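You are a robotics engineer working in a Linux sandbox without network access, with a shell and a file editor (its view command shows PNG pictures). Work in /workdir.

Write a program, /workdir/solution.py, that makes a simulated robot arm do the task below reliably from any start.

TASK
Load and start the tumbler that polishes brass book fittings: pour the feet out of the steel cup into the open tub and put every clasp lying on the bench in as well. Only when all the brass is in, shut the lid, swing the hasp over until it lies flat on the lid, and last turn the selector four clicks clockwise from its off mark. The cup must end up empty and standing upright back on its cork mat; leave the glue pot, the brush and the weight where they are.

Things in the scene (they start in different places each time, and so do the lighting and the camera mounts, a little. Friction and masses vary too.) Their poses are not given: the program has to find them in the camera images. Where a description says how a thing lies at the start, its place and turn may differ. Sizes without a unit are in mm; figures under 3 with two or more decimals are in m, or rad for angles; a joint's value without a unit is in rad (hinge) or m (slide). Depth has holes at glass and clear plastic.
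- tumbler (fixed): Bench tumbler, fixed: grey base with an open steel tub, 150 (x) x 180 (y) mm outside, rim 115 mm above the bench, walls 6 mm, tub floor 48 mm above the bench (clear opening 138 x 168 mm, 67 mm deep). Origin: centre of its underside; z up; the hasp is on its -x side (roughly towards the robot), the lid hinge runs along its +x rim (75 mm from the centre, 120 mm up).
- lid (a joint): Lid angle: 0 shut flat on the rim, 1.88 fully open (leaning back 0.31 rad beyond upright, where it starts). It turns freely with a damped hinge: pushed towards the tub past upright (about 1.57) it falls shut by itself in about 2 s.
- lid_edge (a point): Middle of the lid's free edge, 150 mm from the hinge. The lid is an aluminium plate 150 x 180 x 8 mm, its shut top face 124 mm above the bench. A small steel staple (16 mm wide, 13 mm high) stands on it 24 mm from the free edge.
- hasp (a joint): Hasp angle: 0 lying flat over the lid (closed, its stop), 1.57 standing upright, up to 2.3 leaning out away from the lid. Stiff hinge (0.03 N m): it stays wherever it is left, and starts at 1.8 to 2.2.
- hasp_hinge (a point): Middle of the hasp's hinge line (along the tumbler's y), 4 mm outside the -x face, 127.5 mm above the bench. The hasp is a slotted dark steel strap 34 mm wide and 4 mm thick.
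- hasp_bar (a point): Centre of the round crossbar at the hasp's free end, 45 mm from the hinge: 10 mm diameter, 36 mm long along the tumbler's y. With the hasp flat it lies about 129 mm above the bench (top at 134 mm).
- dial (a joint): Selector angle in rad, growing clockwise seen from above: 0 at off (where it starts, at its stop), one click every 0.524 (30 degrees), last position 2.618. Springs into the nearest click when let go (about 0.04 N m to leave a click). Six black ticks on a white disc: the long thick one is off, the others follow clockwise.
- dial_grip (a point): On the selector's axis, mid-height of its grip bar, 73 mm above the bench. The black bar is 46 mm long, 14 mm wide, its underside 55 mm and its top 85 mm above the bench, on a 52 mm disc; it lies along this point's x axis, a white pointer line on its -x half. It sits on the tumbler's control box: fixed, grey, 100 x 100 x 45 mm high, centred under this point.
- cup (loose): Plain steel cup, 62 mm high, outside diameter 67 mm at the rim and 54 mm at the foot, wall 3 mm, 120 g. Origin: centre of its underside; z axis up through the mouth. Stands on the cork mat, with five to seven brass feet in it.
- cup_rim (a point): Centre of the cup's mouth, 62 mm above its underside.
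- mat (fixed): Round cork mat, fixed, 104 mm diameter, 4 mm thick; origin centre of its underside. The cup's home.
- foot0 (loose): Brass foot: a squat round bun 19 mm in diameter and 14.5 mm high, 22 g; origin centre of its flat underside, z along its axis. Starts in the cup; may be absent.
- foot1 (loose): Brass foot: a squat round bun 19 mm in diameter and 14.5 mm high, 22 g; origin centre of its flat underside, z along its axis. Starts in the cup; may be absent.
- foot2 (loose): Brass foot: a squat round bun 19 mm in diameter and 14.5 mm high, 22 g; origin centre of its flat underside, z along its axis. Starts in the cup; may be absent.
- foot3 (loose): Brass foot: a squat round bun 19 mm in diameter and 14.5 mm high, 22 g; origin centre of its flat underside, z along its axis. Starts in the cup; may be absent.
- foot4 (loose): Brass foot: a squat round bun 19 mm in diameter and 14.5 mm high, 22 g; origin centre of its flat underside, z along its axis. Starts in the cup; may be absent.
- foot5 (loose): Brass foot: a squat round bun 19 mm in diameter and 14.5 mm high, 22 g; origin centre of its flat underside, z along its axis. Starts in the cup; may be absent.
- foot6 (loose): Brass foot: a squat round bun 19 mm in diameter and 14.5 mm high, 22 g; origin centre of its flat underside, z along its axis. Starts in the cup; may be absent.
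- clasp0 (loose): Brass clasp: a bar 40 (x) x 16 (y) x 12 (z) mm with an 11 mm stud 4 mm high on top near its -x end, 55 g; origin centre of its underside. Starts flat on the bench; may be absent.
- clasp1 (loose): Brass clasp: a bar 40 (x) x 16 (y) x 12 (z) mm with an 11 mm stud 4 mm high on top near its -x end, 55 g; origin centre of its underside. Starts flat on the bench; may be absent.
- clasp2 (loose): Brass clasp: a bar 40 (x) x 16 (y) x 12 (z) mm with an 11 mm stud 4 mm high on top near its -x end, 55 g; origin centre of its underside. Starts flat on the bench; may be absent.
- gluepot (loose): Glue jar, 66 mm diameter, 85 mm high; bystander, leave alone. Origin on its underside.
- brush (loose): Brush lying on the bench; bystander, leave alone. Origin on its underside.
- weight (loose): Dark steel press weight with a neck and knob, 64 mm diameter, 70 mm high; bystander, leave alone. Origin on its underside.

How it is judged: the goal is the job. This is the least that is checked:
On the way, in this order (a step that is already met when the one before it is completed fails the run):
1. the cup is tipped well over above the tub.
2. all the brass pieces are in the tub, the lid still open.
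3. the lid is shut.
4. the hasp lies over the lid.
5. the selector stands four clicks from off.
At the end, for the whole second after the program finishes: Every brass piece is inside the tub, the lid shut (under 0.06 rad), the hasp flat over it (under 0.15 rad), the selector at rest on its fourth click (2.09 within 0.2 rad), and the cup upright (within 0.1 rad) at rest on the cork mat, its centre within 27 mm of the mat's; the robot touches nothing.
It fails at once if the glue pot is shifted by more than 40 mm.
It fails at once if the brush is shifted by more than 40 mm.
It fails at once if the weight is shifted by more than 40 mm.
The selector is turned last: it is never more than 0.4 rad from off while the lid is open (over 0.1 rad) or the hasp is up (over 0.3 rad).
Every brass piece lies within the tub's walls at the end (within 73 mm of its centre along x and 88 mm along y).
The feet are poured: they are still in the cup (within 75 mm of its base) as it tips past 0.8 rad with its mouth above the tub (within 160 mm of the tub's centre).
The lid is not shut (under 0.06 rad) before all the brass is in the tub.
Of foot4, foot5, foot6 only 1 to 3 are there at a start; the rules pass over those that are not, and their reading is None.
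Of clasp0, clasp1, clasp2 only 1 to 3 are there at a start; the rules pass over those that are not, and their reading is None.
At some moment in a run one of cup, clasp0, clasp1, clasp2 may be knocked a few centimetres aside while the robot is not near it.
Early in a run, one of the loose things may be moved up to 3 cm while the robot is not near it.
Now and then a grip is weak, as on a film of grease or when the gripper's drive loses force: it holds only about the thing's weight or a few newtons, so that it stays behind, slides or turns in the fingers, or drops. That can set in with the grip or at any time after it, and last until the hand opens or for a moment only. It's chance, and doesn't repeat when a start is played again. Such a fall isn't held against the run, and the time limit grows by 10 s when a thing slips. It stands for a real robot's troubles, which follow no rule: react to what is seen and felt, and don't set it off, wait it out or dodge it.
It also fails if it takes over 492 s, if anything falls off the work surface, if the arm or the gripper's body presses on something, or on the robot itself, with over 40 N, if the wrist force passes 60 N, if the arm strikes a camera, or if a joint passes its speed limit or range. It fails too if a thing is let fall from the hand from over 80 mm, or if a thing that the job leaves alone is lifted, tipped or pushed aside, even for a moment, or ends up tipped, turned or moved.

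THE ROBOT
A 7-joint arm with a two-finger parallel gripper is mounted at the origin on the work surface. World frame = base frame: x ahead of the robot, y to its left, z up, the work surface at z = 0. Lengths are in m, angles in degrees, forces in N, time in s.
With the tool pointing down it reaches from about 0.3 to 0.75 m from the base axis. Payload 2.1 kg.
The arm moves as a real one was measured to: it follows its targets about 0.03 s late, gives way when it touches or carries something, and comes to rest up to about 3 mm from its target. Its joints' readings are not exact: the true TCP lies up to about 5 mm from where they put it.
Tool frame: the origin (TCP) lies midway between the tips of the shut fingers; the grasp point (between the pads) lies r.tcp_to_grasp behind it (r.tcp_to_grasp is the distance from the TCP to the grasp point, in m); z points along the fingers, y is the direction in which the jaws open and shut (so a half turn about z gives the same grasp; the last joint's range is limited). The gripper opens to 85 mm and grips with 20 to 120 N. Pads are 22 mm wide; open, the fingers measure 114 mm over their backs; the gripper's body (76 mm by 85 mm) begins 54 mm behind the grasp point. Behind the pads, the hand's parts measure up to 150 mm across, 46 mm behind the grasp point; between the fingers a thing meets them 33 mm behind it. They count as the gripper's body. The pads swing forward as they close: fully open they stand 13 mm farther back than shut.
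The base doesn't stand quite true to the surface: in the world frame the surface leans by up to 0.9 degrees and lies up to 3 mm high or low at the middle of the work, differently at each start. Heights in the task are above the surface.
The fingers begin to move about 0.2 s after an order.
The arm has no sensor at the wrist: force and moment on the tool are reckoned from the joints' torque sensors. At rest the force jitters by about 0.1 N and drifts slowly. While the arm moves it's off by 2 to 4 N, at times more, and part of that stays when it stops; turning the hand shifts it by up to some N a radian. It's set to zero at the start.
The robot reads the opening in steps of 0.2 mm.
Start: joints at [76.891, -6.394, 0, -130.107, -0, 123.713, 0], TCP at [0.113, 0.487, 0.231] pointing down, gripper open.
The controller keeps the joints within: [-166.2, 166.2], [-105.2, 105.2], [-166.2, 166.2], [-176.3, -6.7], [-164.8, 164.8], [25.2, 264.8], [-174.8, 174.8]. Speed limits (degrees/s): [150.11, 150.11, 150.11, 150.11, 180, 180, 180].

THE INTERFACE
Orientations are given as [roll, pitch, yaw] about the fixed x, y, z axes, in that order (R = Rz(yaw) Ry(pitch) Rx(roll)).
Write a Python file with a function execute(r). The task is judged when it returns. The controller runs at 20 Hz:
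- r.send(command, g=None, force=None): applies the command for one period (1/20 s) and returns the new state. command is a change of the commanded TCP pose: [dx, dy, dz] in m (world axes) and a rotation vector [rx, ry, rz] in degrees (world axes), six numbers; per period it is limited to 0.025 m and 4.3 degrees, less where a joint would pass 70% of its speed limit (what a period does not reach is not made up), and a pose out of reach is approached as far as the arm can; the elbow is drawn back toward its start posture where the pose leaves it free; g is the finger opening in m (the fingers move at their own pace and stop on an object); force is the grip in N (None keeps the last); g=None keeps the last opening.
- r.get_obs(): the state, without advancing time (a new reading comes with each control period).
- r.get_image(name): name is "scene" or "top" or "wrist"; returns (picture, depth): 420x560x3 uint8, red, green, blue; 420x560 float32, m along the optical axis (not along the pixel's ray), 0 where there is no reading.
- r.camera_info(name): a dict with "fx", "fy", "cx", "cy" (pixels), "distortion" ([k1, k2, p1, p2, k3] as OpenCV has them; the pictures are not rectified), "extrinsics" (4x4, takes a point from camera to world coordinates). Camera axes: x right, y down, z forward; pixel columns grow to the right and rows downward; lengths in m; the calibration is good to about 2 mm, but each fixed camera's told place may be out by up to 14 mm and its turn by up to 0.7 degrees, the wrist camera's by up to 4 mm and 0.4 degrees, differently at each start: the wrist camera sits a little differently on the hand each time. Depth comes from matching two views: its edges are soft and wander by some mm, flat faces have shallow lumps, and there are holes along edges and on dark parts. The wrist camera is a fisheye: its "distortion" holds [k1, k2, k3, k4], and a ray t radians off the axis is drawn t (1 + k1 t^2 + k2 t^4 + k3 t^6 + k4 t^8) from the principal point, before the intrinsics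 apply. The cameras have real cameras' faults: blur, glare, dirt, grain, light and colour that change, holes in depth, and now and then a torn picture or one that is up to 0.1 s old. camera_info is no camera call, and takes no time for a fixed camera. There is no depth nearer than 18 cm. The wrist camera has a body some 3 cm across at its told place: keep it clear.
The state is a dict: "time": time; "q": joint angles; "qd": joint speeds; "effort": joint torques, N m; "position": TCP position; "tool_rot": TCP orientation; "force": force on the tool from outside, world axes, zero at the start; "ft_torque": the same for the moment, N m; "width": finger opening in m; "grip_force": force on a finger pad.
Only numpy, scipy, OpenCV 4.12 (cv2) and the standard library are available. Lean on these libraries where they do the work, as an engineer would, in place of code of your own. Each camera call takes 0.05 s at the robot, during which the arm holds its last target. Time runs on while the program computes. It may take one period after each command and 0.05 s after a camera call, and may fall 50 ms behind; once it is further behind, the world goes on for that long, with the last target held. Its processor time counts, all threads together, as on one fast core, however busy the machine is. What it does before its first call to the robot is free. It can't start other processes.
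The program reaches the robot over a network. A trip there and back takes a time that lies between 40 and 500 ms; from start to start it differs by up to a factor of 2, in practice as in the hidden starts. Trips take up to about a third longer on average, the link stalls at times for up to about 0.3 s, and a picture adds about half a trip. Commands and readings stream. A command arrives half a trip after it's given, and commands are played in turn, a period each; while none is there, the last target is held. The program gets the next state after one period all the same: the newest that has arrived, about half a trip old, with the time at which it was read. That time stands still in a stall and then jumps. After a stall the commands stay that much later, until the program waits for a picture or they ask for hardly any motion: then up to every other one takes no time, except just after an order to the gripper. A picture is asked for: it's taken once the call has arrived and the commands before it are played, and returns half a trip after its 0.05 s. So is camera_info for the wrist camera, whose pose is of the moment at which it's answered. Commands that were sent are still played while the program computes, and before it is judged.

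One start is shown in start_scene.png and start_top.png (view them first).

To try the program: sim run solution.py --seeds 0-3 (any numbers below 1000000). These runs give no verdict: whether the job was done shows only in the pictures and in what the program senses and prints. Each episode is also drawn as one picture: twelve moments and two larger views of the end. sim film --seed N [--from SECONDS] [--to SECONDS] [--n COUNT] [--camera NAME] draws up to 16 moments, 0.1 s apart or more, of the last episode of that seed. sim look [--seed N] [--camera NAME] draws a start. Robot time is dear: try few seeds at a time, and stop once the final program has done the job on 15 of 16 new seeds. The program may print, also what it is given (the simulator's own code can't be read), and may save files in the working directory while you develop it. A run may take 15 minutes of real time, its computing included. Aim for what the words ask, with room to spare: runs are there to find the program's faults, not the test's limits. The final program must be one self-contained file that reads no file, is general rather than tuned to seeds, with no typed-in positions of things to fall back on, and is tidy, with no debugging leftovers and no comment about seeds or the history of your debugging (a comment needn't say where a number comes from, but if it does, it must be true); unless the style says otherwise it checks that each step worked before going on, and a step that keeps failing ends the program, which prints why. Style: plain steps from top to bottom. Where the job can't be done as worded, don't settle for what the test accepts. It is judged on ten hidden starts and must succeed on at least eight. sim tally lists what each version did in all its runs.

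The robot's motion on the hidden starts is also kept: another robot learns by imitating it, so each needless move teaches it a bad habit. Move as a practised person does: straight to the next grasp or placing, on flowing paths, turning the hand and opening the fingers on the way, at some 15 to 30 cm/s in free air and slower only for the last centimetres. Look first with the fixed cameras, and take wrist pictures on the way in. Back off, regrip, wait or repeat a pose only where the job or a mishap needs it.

View /workdir/start_scene.png

View /workdir/start_top.png

```bash
cd /workdir; ls -la; sim --help; sim run --help; sim film --help; sim look --help; nproc; python3 -c "import sys,scipy,numpy;print(sys.version,scipy.__version__,numpy.__version__)"; pip list 2>/dev/null
```

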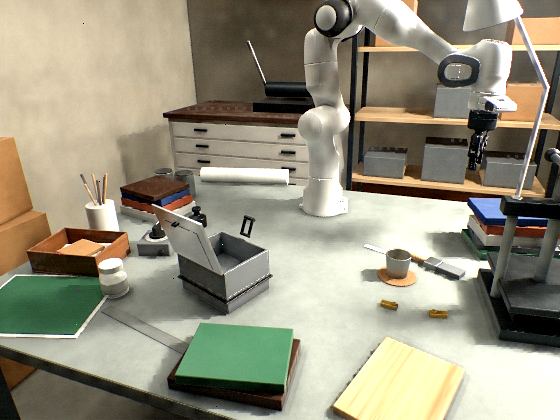

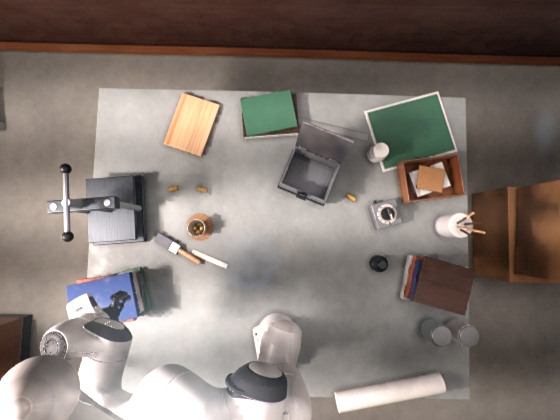

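```text
total 672
drwxr-xr-x  3 agent agent   4096 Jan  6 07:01 .
drwxr-xr-x 23 root  root    4096 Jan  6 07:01 ..
drwxr-xr-x  2 agent agent   4096 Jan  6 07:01 pics
-rw-r--r--  1 agent agent 381911 Jan  1  1970 start_scene.png
-rw-r--r--  1 agent agent 290445 Jan  1  1970 start_top.png
usage: sim [-h] {run,look,film,tally} ...

positional arguments:
  {run,look,film,tally}

options:
  -h, --help            show this help message and exit
usage: sim run [-h] [--seeds SEEDS] [--film] program

positional arguments:
  program

options:
  -h, --help     show this help message and exit
  --seeds SEEDS
  --film
usage: sim film [-h] [--seed SEED] [--from START] [--to STOP] [--n N]
                [--camera CAMERA]

options:
  -h, --help       show this help message and exit
  --seed SEED
  --from START
  --to STOP
  --n N
  --camera CAMERA
usage: sim look [-h] [--seed SEED] [--camera CAMERA]

options:
  -h, --help       show this help message and exit
  --seed SEED
  --camera CAMERA
4
3.13.15 (main, Aug  5 2026, 12:25:43) [GCC 15.3.0] 1.16.1 2.3.5
```

```bash
cd /workdir; mkdir -p data dev; cat > dev/grab.py <<'E'
import numpy as np, pickle, os, time
def execute(r):
    d={}
    o=r.get_obs(); print(o, r.tcp_to_grasp, [a for a in dir(r) if a[0]!='_'])
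    for n in ("scene","top","wrist"):
        d[n]=[r.get_image(n) for _ in range(3)]
        d[n+"_info"]=r.camera_info(n)
        print(n,d[n+"_info"], r.get_obs()['time'])
    d['obs']=r.get_obs()
    k=len([f for f in os.listdir('/workdir/data') if f.startswith('g')])
    pickle.dump(d,open(f'/workdir/data/g{k}_{os.getpid()}.pkl','wb'))
E
time sim run dev/grab.py --seeds 0; ls data pics
```

```text
seed 0: ran (6.32 s)
  peaks (forces smoothed over 0.04 s; joint_speed as a share of its limit): {'wrist_N': 0.03, 'joint_speed': 0.0}
  printed:
    {'time': 0.0, 'q': array([ 7.68802608e+01, -6.44425405e+00,  1.75615254e-03, -1.30250214e+02,
           -3.78407944e-03,  1.23735525e+02,  1.74532097e-03]), 'qd': array([-0.13783599, -0.0534734 , -0.11656146, -0.02463418,  0.06764577,
            0.21194228,  0.03220161]), 'effort': array([ 9.65646373e-03, -2.71972047e+01, -9.98349726e-02,  2.37295965e+01,
            6.64825003e-01,  2.61737278e+00,  9.29608906e-02]), 'position': array([0.11329664, 0.48611642, 0.23065564]), 'tool_rot': array([1.79996656e+02, 7.04344637e-02, 7.68823618e+01]), 'force': array([0., 0., 0.]), 'ft_torque': array([-0.00150987, -0.00097664, -0.00227108]), 'grip_force': 0.0, 'width': 0.08549999999999999} 0.0187 ['Unreachable', 'camera_info', 'get_image', 'get_obs', 'send', 'tcp_to_grasp']
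    scene {'fx': 404.2675, 'fy': 404.39000000000004, 'cx': 282.69666666666666, 'cy': 211.36083333333335, 'distortion': array([ 5.900e-03, -4.444e-02, -1.500e-04, -7.000e-05,  3.001e-02]), 'extrinsics': array([[-0.35592511,  0.39301912, -0.84785216,  1.36594143],
           [ 0.93425981,  0.17082661, -0.31301259,  0.35048971],
           [ 0.02181578, -0.90352324, -0.42798344,  0.62985882],
           [ 0.        ,  0.        ,  0.        ,  1.        ]])} 1.3917
    top {'fx': 342.6325, 'fy': 342.23875, 'cx': 279.8675, 'cy': 208.63375, 'distortion': array([-0.05389,  0.05909, -0.00084,  0.00067, -0.01916]), 'extrinsics': array([[-0.01304223, -0.99777455,  0.06539004,  0.39524665],
           [-0.99989163,  0.01346056,  0.00596088, -0.00934532],
           [-0.0068278 , -0.06530521, -0.99784198,  1.32152183],
           [ 0.        ,  0.        ,  0.        ,  1.        ]])} 2.8667
    wrist {'fx': 366.8875, 'fy': 366.625, 'cx': 279.5, 'cy': 209.5, 'distortion': array([-0.012,  0.   ,  0.   ,  0.   ]), 'extrinsics': array([[-0.97380788,  0.21454018,  0.07530424,  0.09821715],
           [ 0.22736931,  0.92056848,  0.31757971,  0.4038396 ],
           [-0.0011891 ,  0.3263835 , -0.94523669,  0.37213689],
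           [ 0.        ,  0.        ,  0.        ,  1.        ]])} 4.8
1 run
data:
g0_864.pkl

pics:

real	0m17.177s
user	0m0.021s
sys	0m0.004s
```

```bash
cd /workdir; cat > dev/grab.py <<'E'
import numpy as np, pickle, os, time
def execute(r):
    d={}
    for n in ("scene","top"):
        d[n]=[r.get_image(n) for _ in range(2)]
        d[n+"_info"]=r.camera_info(n)
    d['obs']=r.get_obs()
    print(d['obs']['time'], d['top_info']['extrinsics'][:3,3], d['scene_info']['extrinsics'][:3,3])
    pickle.dump(d,open(f'/workdir/data/t{time.time():.3f}_{d["top_info"]["extrinsics"][0,3]:.5f}.pkl','wb'))
E
time sim run dev/grab.py --seeds 1-11 | grep -v peaks; ls data pics; sim tally
```

```text
seed 1: ran (3.73 s)
  printed:
    2.2583 [0.38319844 0.01605964 1.33522067] [1.37955783 0.33487463 0.56828479]
seed 2: ran (4.03 s)
  printed:
    2.4167 [0.3813342  0.01356366 1.34943625] [1.38031912 0.3634385  0.60701834]
seed 3: ran (3.74 s)
  printed:
    2.2583 [0.37801381 0.00630051 1.34370091] [1.37525627 0.35207129 0.61709134]
seed 4: ran (3.23 s)
  printed:
    1.7833 [0.38255879 0.00500321 1.33561291] [1.3855244  0.37888455 0.60504758]
seed 5: ran (4.61 s)
  printed:
    3.0333 [0.38290276 0.00654869 1.32213536] [1.3761981  0.34000747 0.61178801]
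seed 6: ran (3.42 s)
  printed:
    1.9833 [ 0.42011954 -0.00383563  1.33384152] [1.37616242 0.35334427 0.60997201]
seed 7: ran (3.53 s)
  printed:
    2.0417 [ 0.35442595 -0.01419272  1.31965036] [1.35181901 0.3397274  0.59339231]
seed 8: ran (3.58 s)
  printed:
    2.1 [0.40889064 0.0186577  1.33740426] [1.40536901 0.35976771 0.57481685]
seed 9: ran (3.33 s)
  printed:
    1.85 [0.40062482 0.0236299  1.34213843] [1.37433839 0.37025628 0.58159893]
seed 10: ran (4.03 s)
  printed:
    2.4667 [ 0.42286302 -0.00760703  1.34631222] [1.37533669 0.36453812 0.60098461]
seed 11: ran (4.66 s)
  printed:
    3.1 [0.36641208 0.01098674 1.34428307] [1.35552924 0.37726608 0.6042359 ]
11 run
data:
g0_864.pkl
t1799218917.257_0.38133.pkl
t1799218917.522_0.38320.pkl
t1799218918.234_0.37801.pkl
t1799218919.525_0.38256.pkl
t1799218926.500_0.38290.pkl
t1799218927.978_0.42012.pkl
t1799218928.963_0.40889.pkl
t1799218929.653_0.35443.pkl
t1799218934.776_0.40062.pkl
t1799218939.029_0.42286.pkl
t1799218942.035_0.36641.pkl

pics:
version 1, dev/grab.py: 1 runs, on seeds 0; peak wrist force 0 N, highest fall 0 mm, largest shift of a thing to be left alone 0 mm
version 2, dev/grab.py: 11 runs, on seeds 1-11; peak wrist force 0 N, highest fall 0 mm, largest shift of a thing to be left alone 0 mm
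The program as it stands hasn't run.

real	0m34.646s
user	0m0.018s
sys	0m0.012s
```

```bash
cd /workdir/data; mv g0_864.pkl s0.pkl; i=1; for x in 38320 38133 37801 38256 38290 42012 35443 40889 40062 42286 36641; do mv t*_0.$x.pkl s$i.pkl; i=$((i+1)); done; cd ..; cat > dev/ortho.py <<'E'
import numpy as np, cv2, pickle
def load(s): return pickle.load(open(f'/workdir/data/s{s}.pkl','rb'))
def cloud(info,depth):
    K=np.array([[info['fx'],0,info['cx']],[0,info['fy'],info['cy']],[0,0,1]])
    v,u=np.mgrid[:420,:560]
    p=cv2.undistortPoints(np.stack([u,v],-1).reshape(-1,1,2).astype(float),K,np.array(info['distortion'])).reshape(420,560,2)
    P=np.concatenate([p,np.ones((420,560,1))],-1)*depth[...,None]
    E=info['extrinsics']; return P@E[:3,:3].T+E[:3,3]
if __name__=='__main__':
  for cam,(sl,f) in {'top':((slice(90,340),slice(110,450)),2),'scene':((slice(140,390),slice(100,520)),1.6)}.items():
    ims=[]
    for s in range(12):
        d=load(s); im=cv2.resize(d[cam][0][0][sl][...,::-1],None,fx=f,fy=f,interpolation=cv2.INTER_CUBIC)
        cv2.putText(im,str(s),(5,25),0,1,(0,0,255),2); ims.append(im)
    for k in range(2):
        a=ims[6*k:6*k+6]
        cv2.imwrite(f'/workdir/pics/{cam}{k}.png',np.vstack([np.hstack(a[:3]),np.hstack(a[3:])]))
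E
python3 dev/ortho.py
```

View /workdir/pics/top0.png

View /workdir/pics/top1.png

View /workdir/pics/scene0.png

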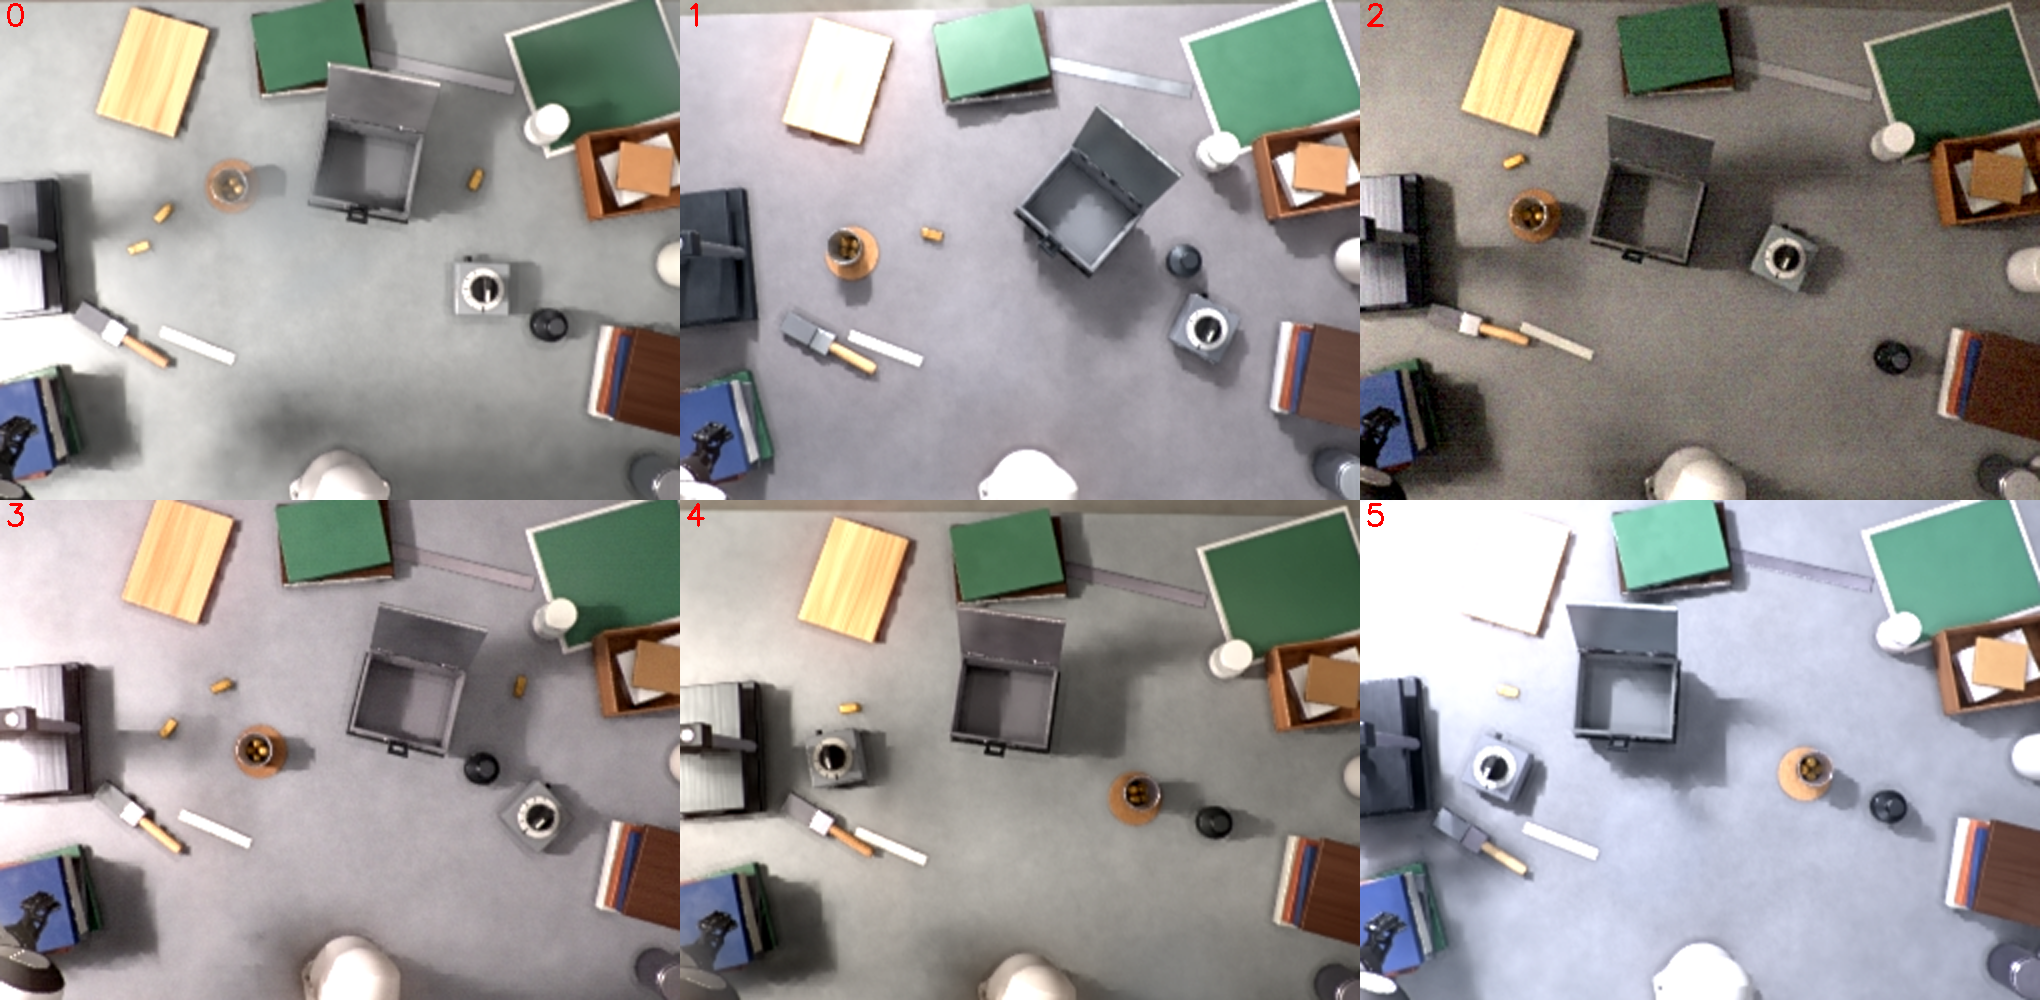

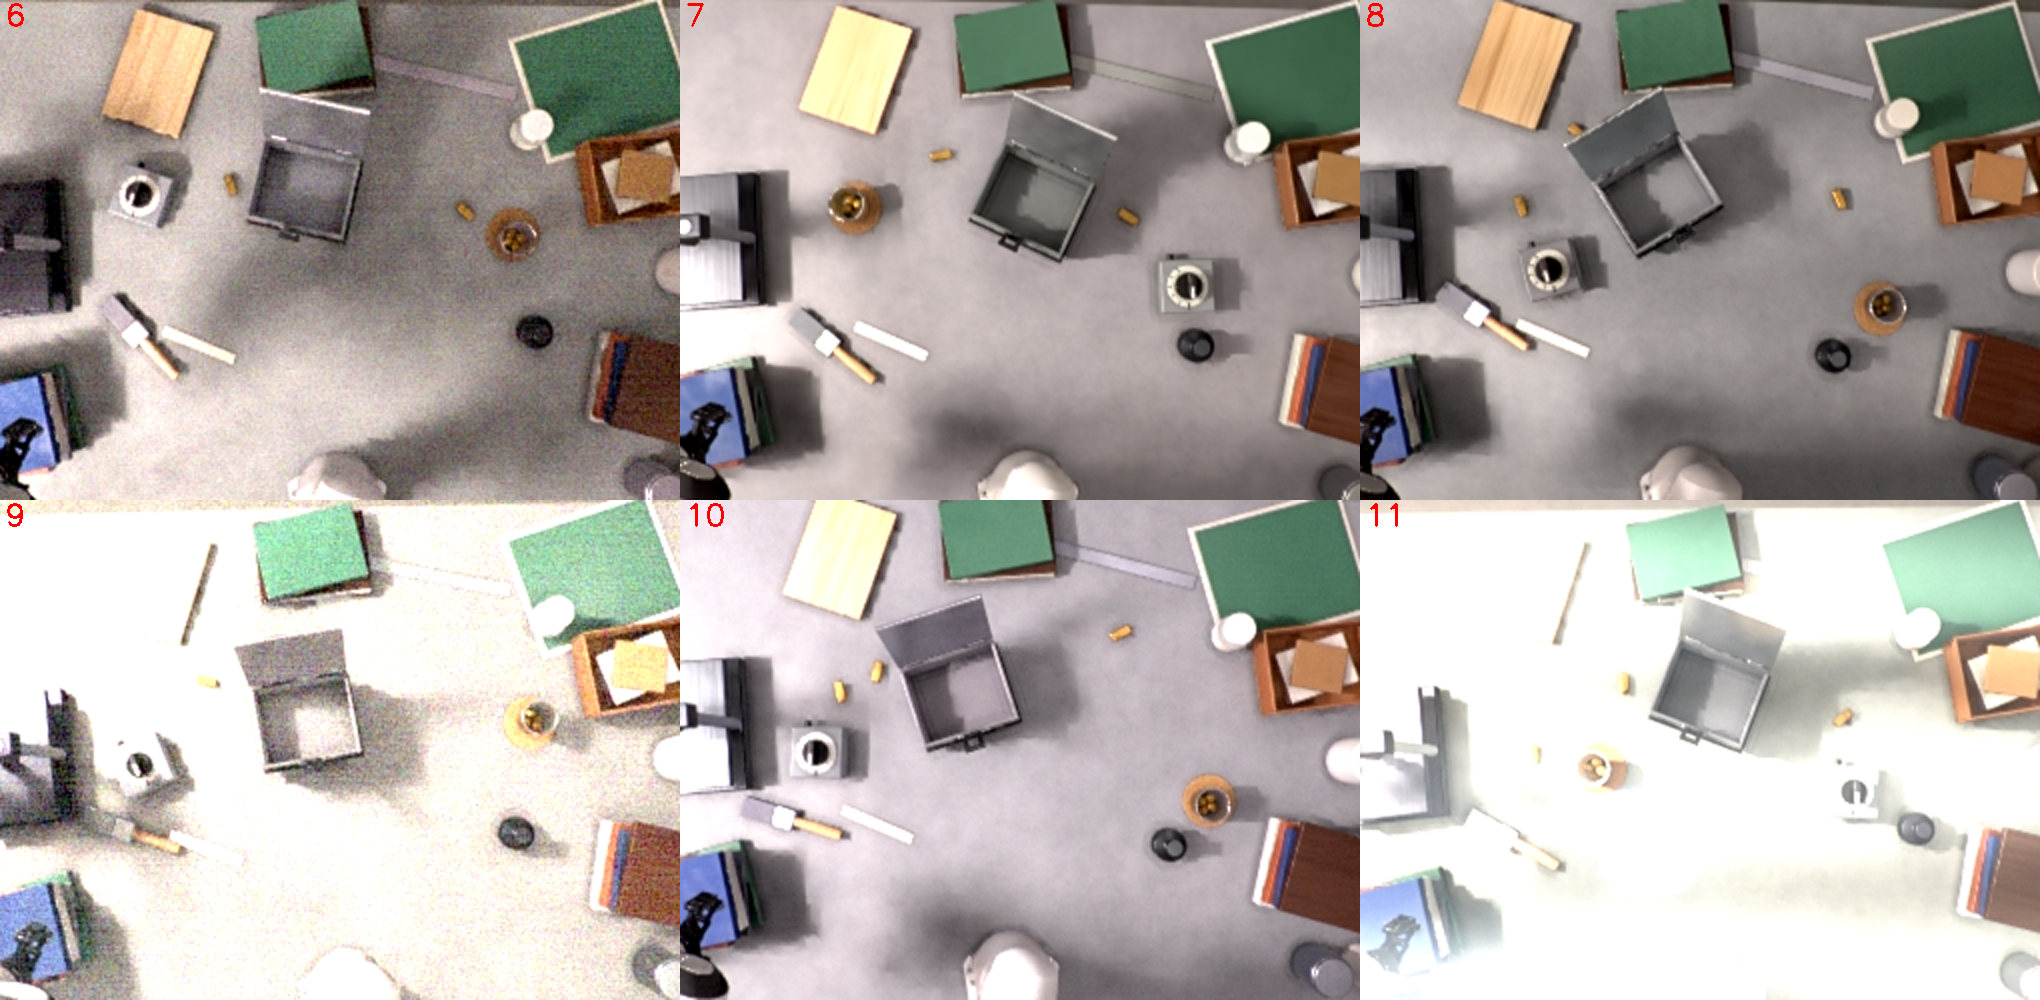

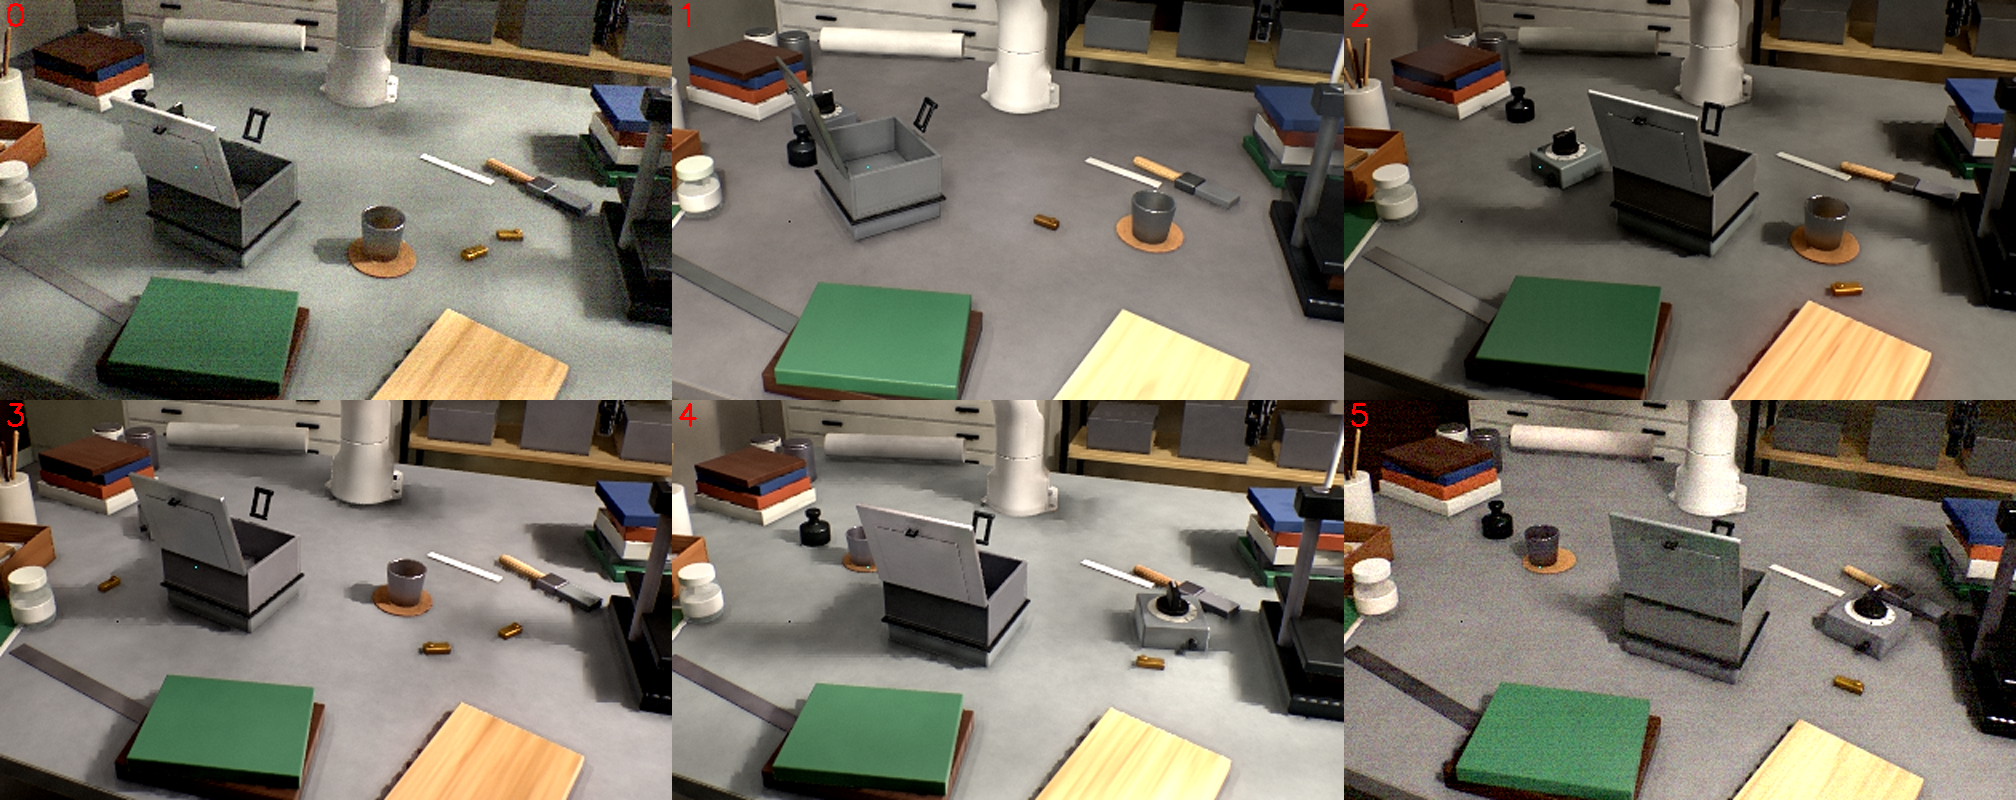

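```bash
cd /workdir; cat > dev/h.py <<'E'
from ortho import *
for cam,(sl,f) in {'top':((slice(90,340),slice(110,450)),2),'scene':((slice(140,390),slice(100,520)),1.6)}.items():
    ims=[]
    for s in (0,1,2,8,9,11):
        d=load(s); dep=d[cam][0][1]; P=cloud(d[cam+'_info'],dep)
        m=(dep>0)&(P[...,0]>.2)&(P[...,0]<.8)&(abs(P[...,1])<.45)&(abs(P[...,2])<.04)
        Q=P[m]
        for t in (.02,.01,.005,.005):
            c=np.linalg.lstsq(np.c_[Q[:,:2],np.ones(len(Q))],Q[:,2],rcond=None)[0]
            A=P[m]; res=A[:,2]-np.c_[A[:,:2],np.ones(len(A))]@c; Q=A[abs(res)<t]
        print(cam,s,c,np.median(abs(res))*1.48, np.std((dep-d[cam][1][1])[m&(d[cam][1][1]>0)]))
        h=P[...,2]-P[...,:2]@c[:2]-c[2]
        im=cv2.applyColorMap((np.sqrt(np.clip((h+.005)/.16,0,1))*255).astype(np.uint8),cv2.COLORMAP_TURBO); im[dep==0]=0
        ims.append(cv2.resize(im[sl],None,fx=f,fy=f,interpolation=cv2.INTER_NEAREST))
    cv2.imwrite(f'/workdir/pics/h{cam}.png',np.vstack([np.hstack(ims[:3]),np.hstack(ims[3:])]))
d=load(0); dep=d['wrist'][0][1]
cv2.imwrite('/workdir/pics/w.png',np.hstack([d['wrist'][0][0][...,::-1],cv2.applyColorMap((np.clip(dep/.6,0,1)*255).astype(np.uint8),cv2.COLORMAP_TURBO)]))
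from scipy.spatial.transform import Rotation as R
T=np.eye(4);T[:3,:3]=R.from_euler('xyz',d['obs']['tool_rot'],degrees=True).as_matrix();T[:3,3]=d['obs']['position']
print(np.round(np.linalg.inv(T)@d['wrist_info']['extrinsics'],4))
E
cd dev; python3 h.py
```

View /workdir/pics/htop.png

View /workdir/pics/hscene.png

View /workdir/pics/w.png

```text
top 0 [-0.00251053  0.01083878  0.00709928] 0.004620161302768311 0.0057964004
top 1 [-0.01470636  0.008354   -0.00245183] 0.005323910121827365 0.006041489
top 2 [0.00900408 0.01421244 0.00459468] 0.004696600091716817 0.005962833
top 8 [-0.00397183 -0.00209081  0.01024162] 0.0047838820667841335 0.005895861
top 9 [-0.00702161 -0.0059965   0.00187631] 0.004813095341331596 0.006042337
top 11 [ 0.00113834 -0.00527086 -0.0009835 ] 0.005062319681527686 0.006142687
scene 0 [-0.00714103  0.01699137  0.01827512] 0.0025019903542405158 0.003934437
scene 1 [-0.01158581  0.00311198 -0.00168095] 0.002451151984473086 0.00405562
scene 2 [ 0.00260156  0.0209037  -0.01130906] 0.0028895048490966786 0.0040974827
scene 8 [ 0.00223742 -0.00962197 -0.00730272] 0.002604653941122976 0.004148739
scene 9 [-0.0052901   0.00361481 -0.00510967] 0.002624359928226621 0.004064508
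scene 11 [-0.00013928 -0.0079468  -0.00127312] 0.002687269794412884 0.0039943736
[[ 5.000e-04  9.448e-01  3.275e-01 -8.370e-02]
 [-1.000e+00  1.000e-04  1.200e-03  4.000e-03]
 [ 1.100e-03 -3.275e-01  9.448e-01 -1.414e-01]
 [ 0.000e+00  0.000e+00  0.000e+00  1.000e+00]]
```

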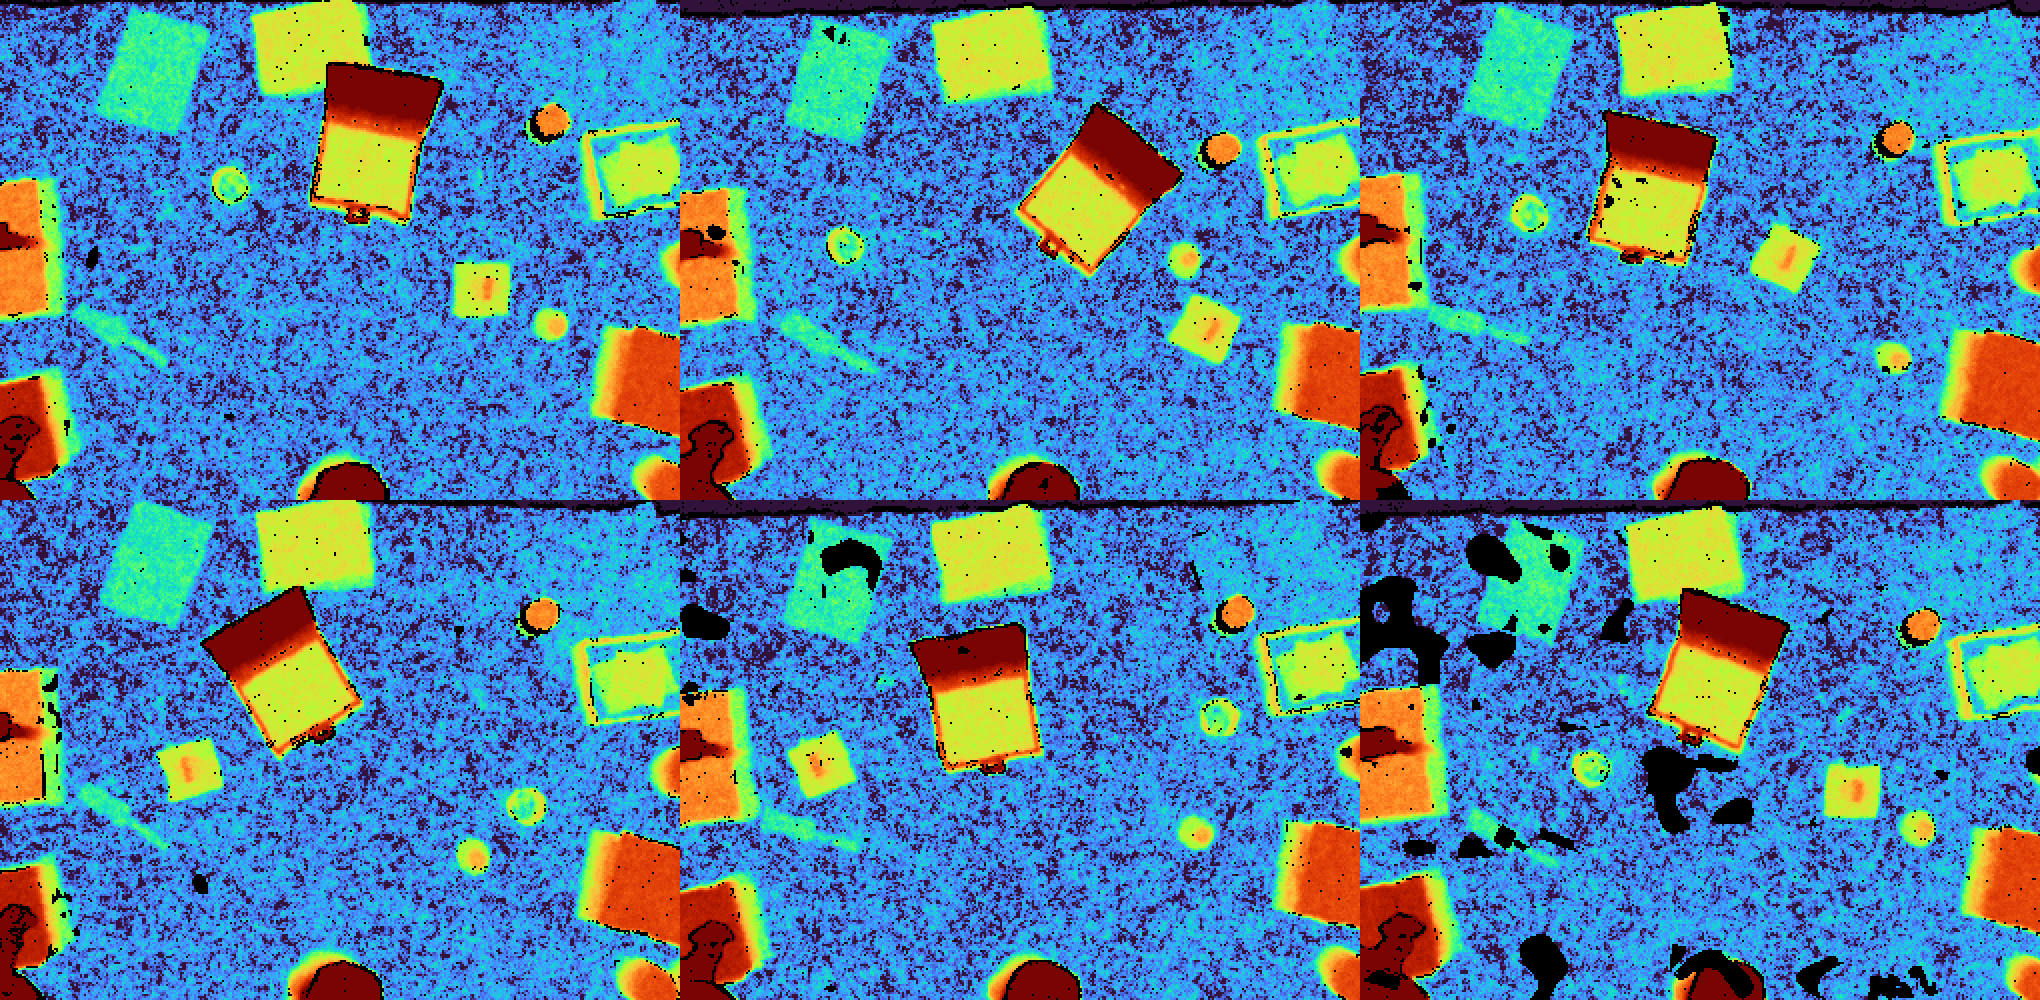

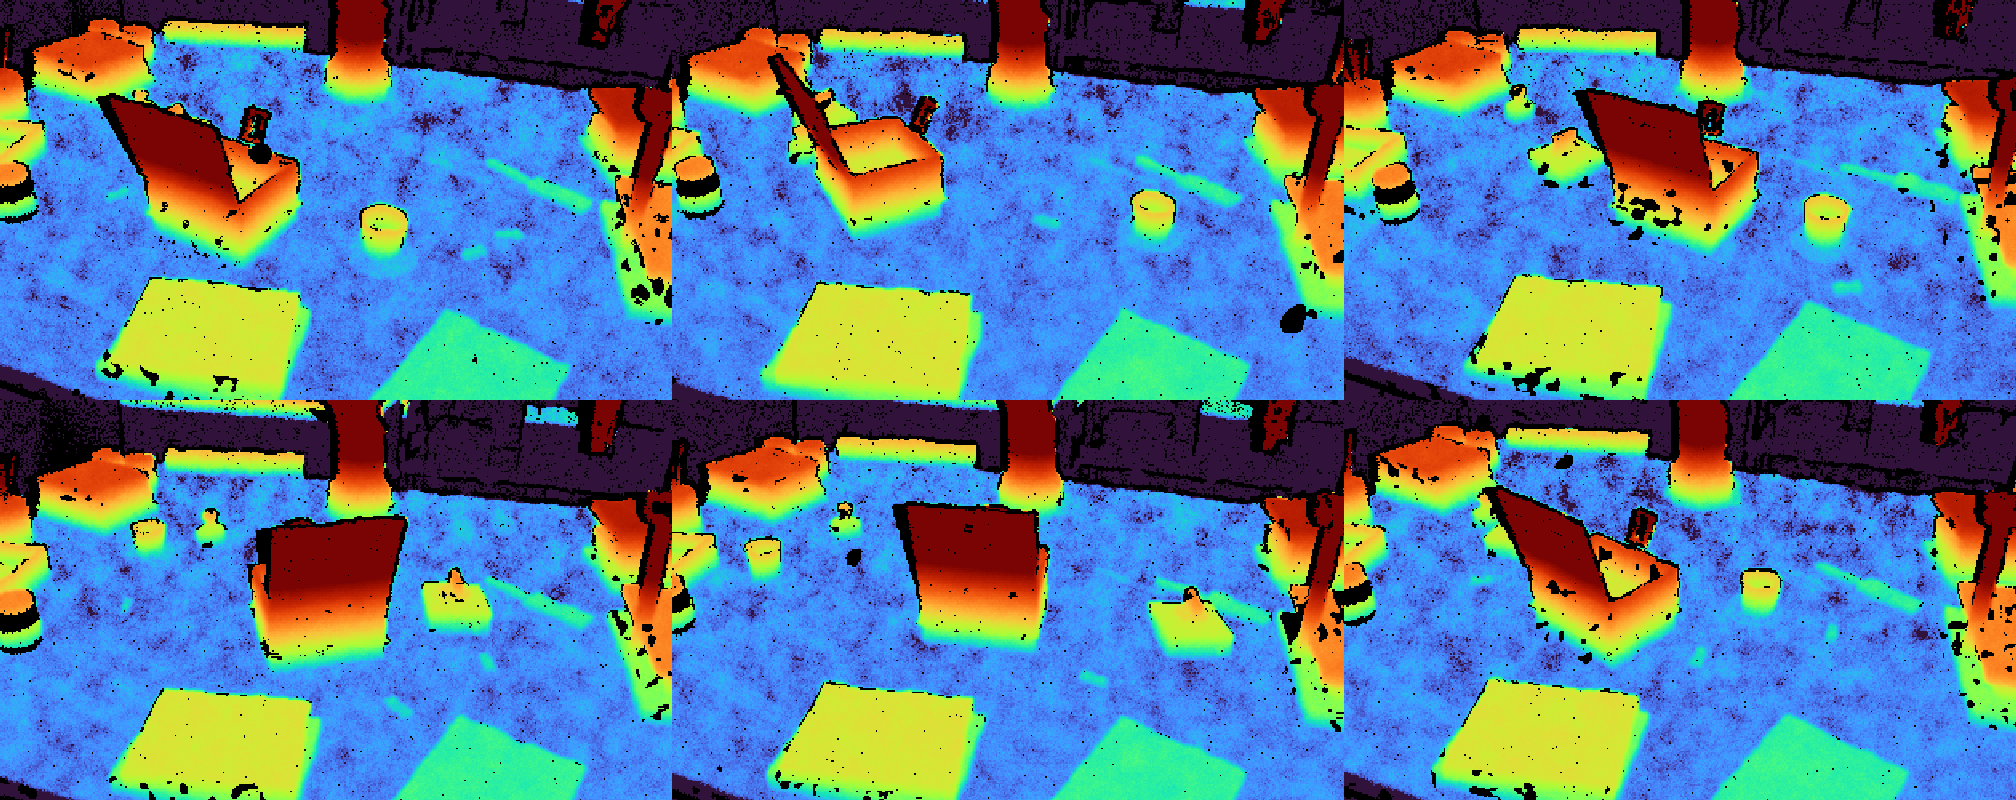

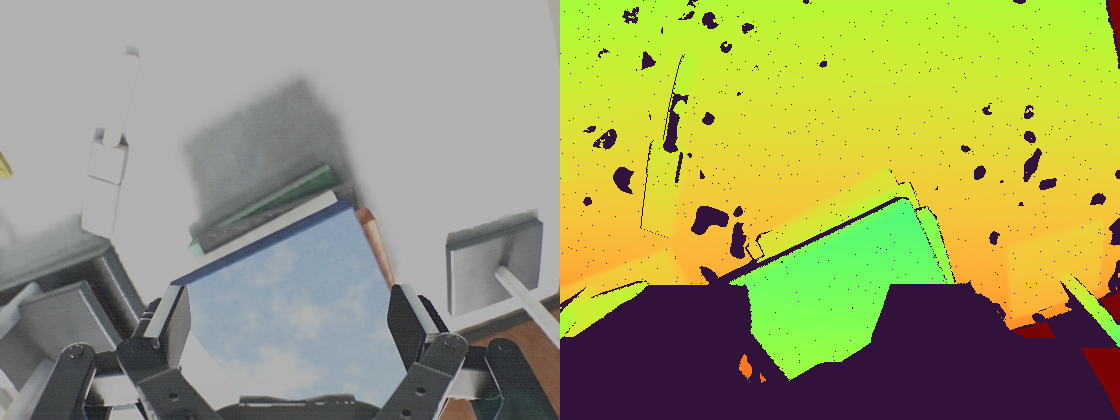

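```bash
cd /workdir/dev; cat > per.py <<'E'
import cv2
import numpy as np
from scipy import ndimage
from scipy.optimize import least_squares
from scipy.spatial.transform import Rotation

CELL = 0.004
GRID_MIN = np.array([-0.10, -0.72])
GRID_SHAPE = (250, 360)
GRID_XY = GRID_MIN + CELL * np.stack(np.indices(GRID_SHAPE), -1)

def turn2(a):
    return np.array([[np.cos(a), -np.sin(a)], [np.sin(a), np.cos(a)]])

def to_local(points, pose):
    return np.concatenate([(points[..., :2] - pose[:2]) @ turn2(pose[2]), points[..., 2:]], -1)

def in_reach(xy, margin=0.0):
    d = np.linalg.norm(xy, axis=-1)
    return (d > 0.28 - margin) & (d < 0.78 + margin) & (xy[..., 0] > 0.15) & (abs(xy[...,1])<0.5+margin)

def pixel_rays(info, fisheye):
    K = np.array([[info["fx"], 0, info["cx"]], [0, info["fy"], info["cy"]], [0, 0, 1.0]])
    pixels = np.stack(np.indices((420, 560))[::-1], -1).reshape(-1, 1, 2).astype(float)
    undistort = cv2.fisheye.undistortPoints if fisheye else cv2.undistortPoints
    xy = undistort(pixels, K, np.asarray(info["distortion"], float)).reshape(420, 560, 2)
    return np.dstack([xy, np.ones((420, 560))])

class View:
    def __init__(self, rgb, depth, rays, T):
        self.rgb, self.valid = rgb, depth > 0
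        self.eye = T[:3,3].copy(); self.rays = rays @ T[:3, :3].T
        p = self.rays * depth[..., None] + self.eye
        s = p[::4, ::4][self.valid[::4, ::4]]
        s = s[in_reach(s[:, :2], 0.06) & (abs(s[:, 2]) < 0.04)]
        A = np.c_[s[:, :2], np.ones(len(s))]
        plane = np.array([0, 0, np.median(s[:, 2])])
        for band in (0.012, 0.008, 0.005, 0.005):
            near = abs(s[:, 2] - A @ plane) < band
            plane = np.linalg.lstsq(A[near], s[near, 2], rcond=None)[0]
        self.plane = plane
        p[..., 2] -= p[..., :2] @ plane[:2] + plane[2]
        self.eye[2] -= self.eye[:2] @ plane[:2] + plane[2]
        self.rays[..., 2] -= self.rays[..., :2] @ plane[:2]
        self.points = p
    def at_height(self, h):
        return self.eye[:2] + self.rays[..., :2] * ((h - self.eye[2]) / np.minimum(self.rays[..., 2:], -1e-3))

def height_map(points):
    idx = np.round((points[:, :2] - GRID_MIN) / CELL).astype(int)
    ok = ((idx >= 0) & (idx < GRID_SHAPE)).all(1)
    H = np.full(GRID_SHAPE, -1.0, np.float32)
    np.maximum.at(H, tuple(idx[ok].T), points[ok, 2].astype(np.float32))
    return np.where(H<-.5, cv2.dilate(H,np.ones((2,2))), H)

def match(H, layers, radius, yaws, allowed):
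    n = int(radius / CELL)
    xy = CELL * (np.stack(np.indices((2 * n + 1,) * 2), -1) - n)
    best = (-1, None)
    for yaw in yaws:
        x, y = np.moveaxis(xy @ turn2(yaw), -1, 0)
        parts = layers(x, y)
        score = sum(cv2.filter2D(((H > lo) & (H < hi)).astype(np.float32), -1, (m / m.sum()).astype(np.float32)) for m, lo, hi in parts) / len(parts) * allowed
        i = np.unravel_index(score.argmax(), GRID_SHAPE)
        if score[i] > best[0]:
            best = (score[i], np.r_[GRID_XY[i], yaw])
    return best

def tumbler_layers(x, y):
    return [((abs(x) < .06) & (abs(y) < .075), .035, .062),
            ((abs(x-.098) < .018) & (abs(y) < .085), .13, .28),
            ((abs(x) < .075) & (abs(y) < .09) & ((x<-.066)|(abs(y)>.081)), .07, .13)]
def dial_layers(x, y):
    m=np.maximum(abs(x),abs(y)); r=np.hypot(x,y)
    return [((m < .046) & (r>.028), .034, .058), (r<.008,.065,.1), ((m>.058)&(m<.07),-2,.02)]
def cup_layers(x, y):
    r=np.hypot(x,y)
    return [((r>.026)&(r<.034), .035, .075), (r<.016,.008,.042), ((r>.042)&(r<.055),-2,.02)]

def box(p, c, h):
    d = abs(p - c) - h
    return np.linalg.norm(np.maximum(d, 0), axis=-1) + np.minimum(d.max(-1), 0)

def tub_distance(p):
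    return np.maximum(box(p, (0, 0, .0575), (.075, .09, .0575)), -box(p, (0, 0, .148), (.069, .084, .1)))
def lid_distance(p, a=1.88):
    x, z = p[..., 0] - .075, p[..., 2] - .12
    q = np.stack([-x * np.cos(a) + z * np.sin(a), p[..., 1], x * np.sin(a) + z * np.cos(a)], -1)
    return box(q, (.075, 0, 0), (.075, .09, .004))
def tumbler_distance(p): return np.minimum(tub_distance(p), lid_distance(p))

def fit(points, distance, pose, bands, n=1500):
    pose=np.array(pose,float)
    points=points[np.linalg.norm(points[:,:2]-pose[:2],axis=1)<.2]
    for band in bands:
        p = points[abs(distance(to_local(points, pose))) < band]
        p = p[::len(p) // n + 1]
        s = least_squares(lambda v: distance(to_local(p, v)), pose, loss="soft_l1", f_scale=0.002, x_scale=[1,1,10], max_nfev=12)
        pose=s.x
    return pose, np.median(abs(s.fun)), len(p)

def warmth(rgb):
    c=cv2.GaussianBlur(rgb.astype(np.float32),(0,0),0.8)
    return c
if __name__=='__main__':
  import pickle,time
  for s in range(12):
    d=pickle.load(open(f'../data/s{s}.pkl','rb'))
    V={n:View(*d[n][0],pixel_rays(d[n+'_info'],False),d[n+'_info']['extrinsics']) for n in ('top','scene')}
    t0=time.process_time()
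    P=V['top'].points[V['top'].valid]; H=height_map(P); al=in_reach(GRID_XY)
    st,T=match(H,tumbler_layers,.15,np.radians(range(-60,61,8)),al)
    t1=time.process_time()
    T1,e1,_=fit(P[P[:,2]>.055],tumbler_distance,T,(.015,.01))
    Q=V['scene'].points[V['scene'].valid]
    T2,e2,_=fit(Q[Q[:,2]>.055],tumbler_distance,T1,(.03,.015,.008))
    t2=time.process_time()
    sd,D=match(H,dial_layers,.1,np.radians(range(-45,45,10)),al)
    sc,C=match(H,cup_layers,.06,[0],al)
    sc2,_=match(H,cup_layers,.06,[0],al&(np.linalg.norm(GRID_XY-C[:2],axis=-1)>.05))
    sd2,_=match(H,dial_layers,.1,np.radians(range(-45,45,10)),al&(np.linalg.norm(GRID_XY-D[:2],axis=-1)>.05))
    f=lambda p:f'{p[0]:.3f} {p[1]:.3f} {np.degrees(p[2]):5.1f}'
    print(s,f'T {st:.2f}',f(T1),'|',f(T2-T1),f'D {sd:.2f}/{sd2:.2f}',f(D),f'C {sc:.2f}/{sc2:.2f}',f(C),f'{t1-t0:.2f} {t2-t1:.2f}')
E
python3 per.py
```

```text
0 T 0.95 0.602 -0.050 -12.4 | -0.008 0.003   1.4 D 0.98/0.69 0.380 -0.264  -5.0 C 0.89/0.66 0.584 0.208   0.0 0.22 0.07
1 T 0.94 0.512 -0.091 -43.1 | 0.023 -0.025   1.8 D 0.99/0.71 0.284 -0.328 -25.0 C 0.92/0.69 0.456 0.356   0.0 0.23 0.07
2 T 0.92 0.525 0.097 -12.1 | -0.009 0.004  -0.9 D 0.98/0.69 0.448 -0.168 -25.0 C 0.90/0.67 0.524 0.328   0.0 0.22 0.05
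3 T 0.92 0.520 -0.102 -11.9 | 0.006 0.011  -0.3 D 0.97/0.70 0.316 -0.360 -45.0 C 0.83/0.66 0.424 0.184   0.0 0.22 0.07
4 T 0.91 0.539 0.057  -7.5 | 0.007 -0.010   0.5 D 0.98/0.70 0.440 0.388  15.0 C 0.87/0.69 0.372 -0.204   0.0 0.23 0.05
5 T 0.95 0.545 0.134  -4.5 | 0.007 -0.009   0.7 D 0.98/0.70 0.416 0.392 -25.0 C 0.92/0.67 0.400 -0.216   0.0 0.22 0.06
6 T 0.96 0.562 0.064 -11.1 | 0.019 -0.002   0.1 D 0.99/0.70 0.552 0.380 -15.0 C 0.90/0.67 0.480 -0.340   0.0 0.22 0.05
7 T 0.94 0.543 0.002 -22.8 | -0.005 0.016  -1.0 D 0.99/0.69 0.392 -0.292   5.0 C 0.92/0.66 0.532 0.356   0.0 0.23 0.07
8 T 0.92 0.547 0.065  35.2 | 0.012 0.009  -2.2 D 0.99/0.70 0.404 0.264  15.0 C 0.89/0.66 0.348 -0.372   0.0 0.22 0.07
9 T 0.91 0.520 0.074   8.8 | -0.017 -0.003   0.4 D 0.98/0.70 0.452 0.396  15.0 C 0.88/0.67 0.520 -0.372   0.0 0.22 0.06
10 T 0.94 0.521 0.113  19.6 | 0.009 0.014  -0.2 D 0.98/0.70 0.408 0.388   5.0 C 0.90/0.66 0.328 -0.368   0.0 0.22 0.07
11 T 0.92 0.546 0.003 -21.5 | 0.013 -0.006   0.6 D 0.98/0.70 0.360 -0.268  -5.0 C 0.87/0.67 0.404 0.232   0.0 0.22 0.05
```

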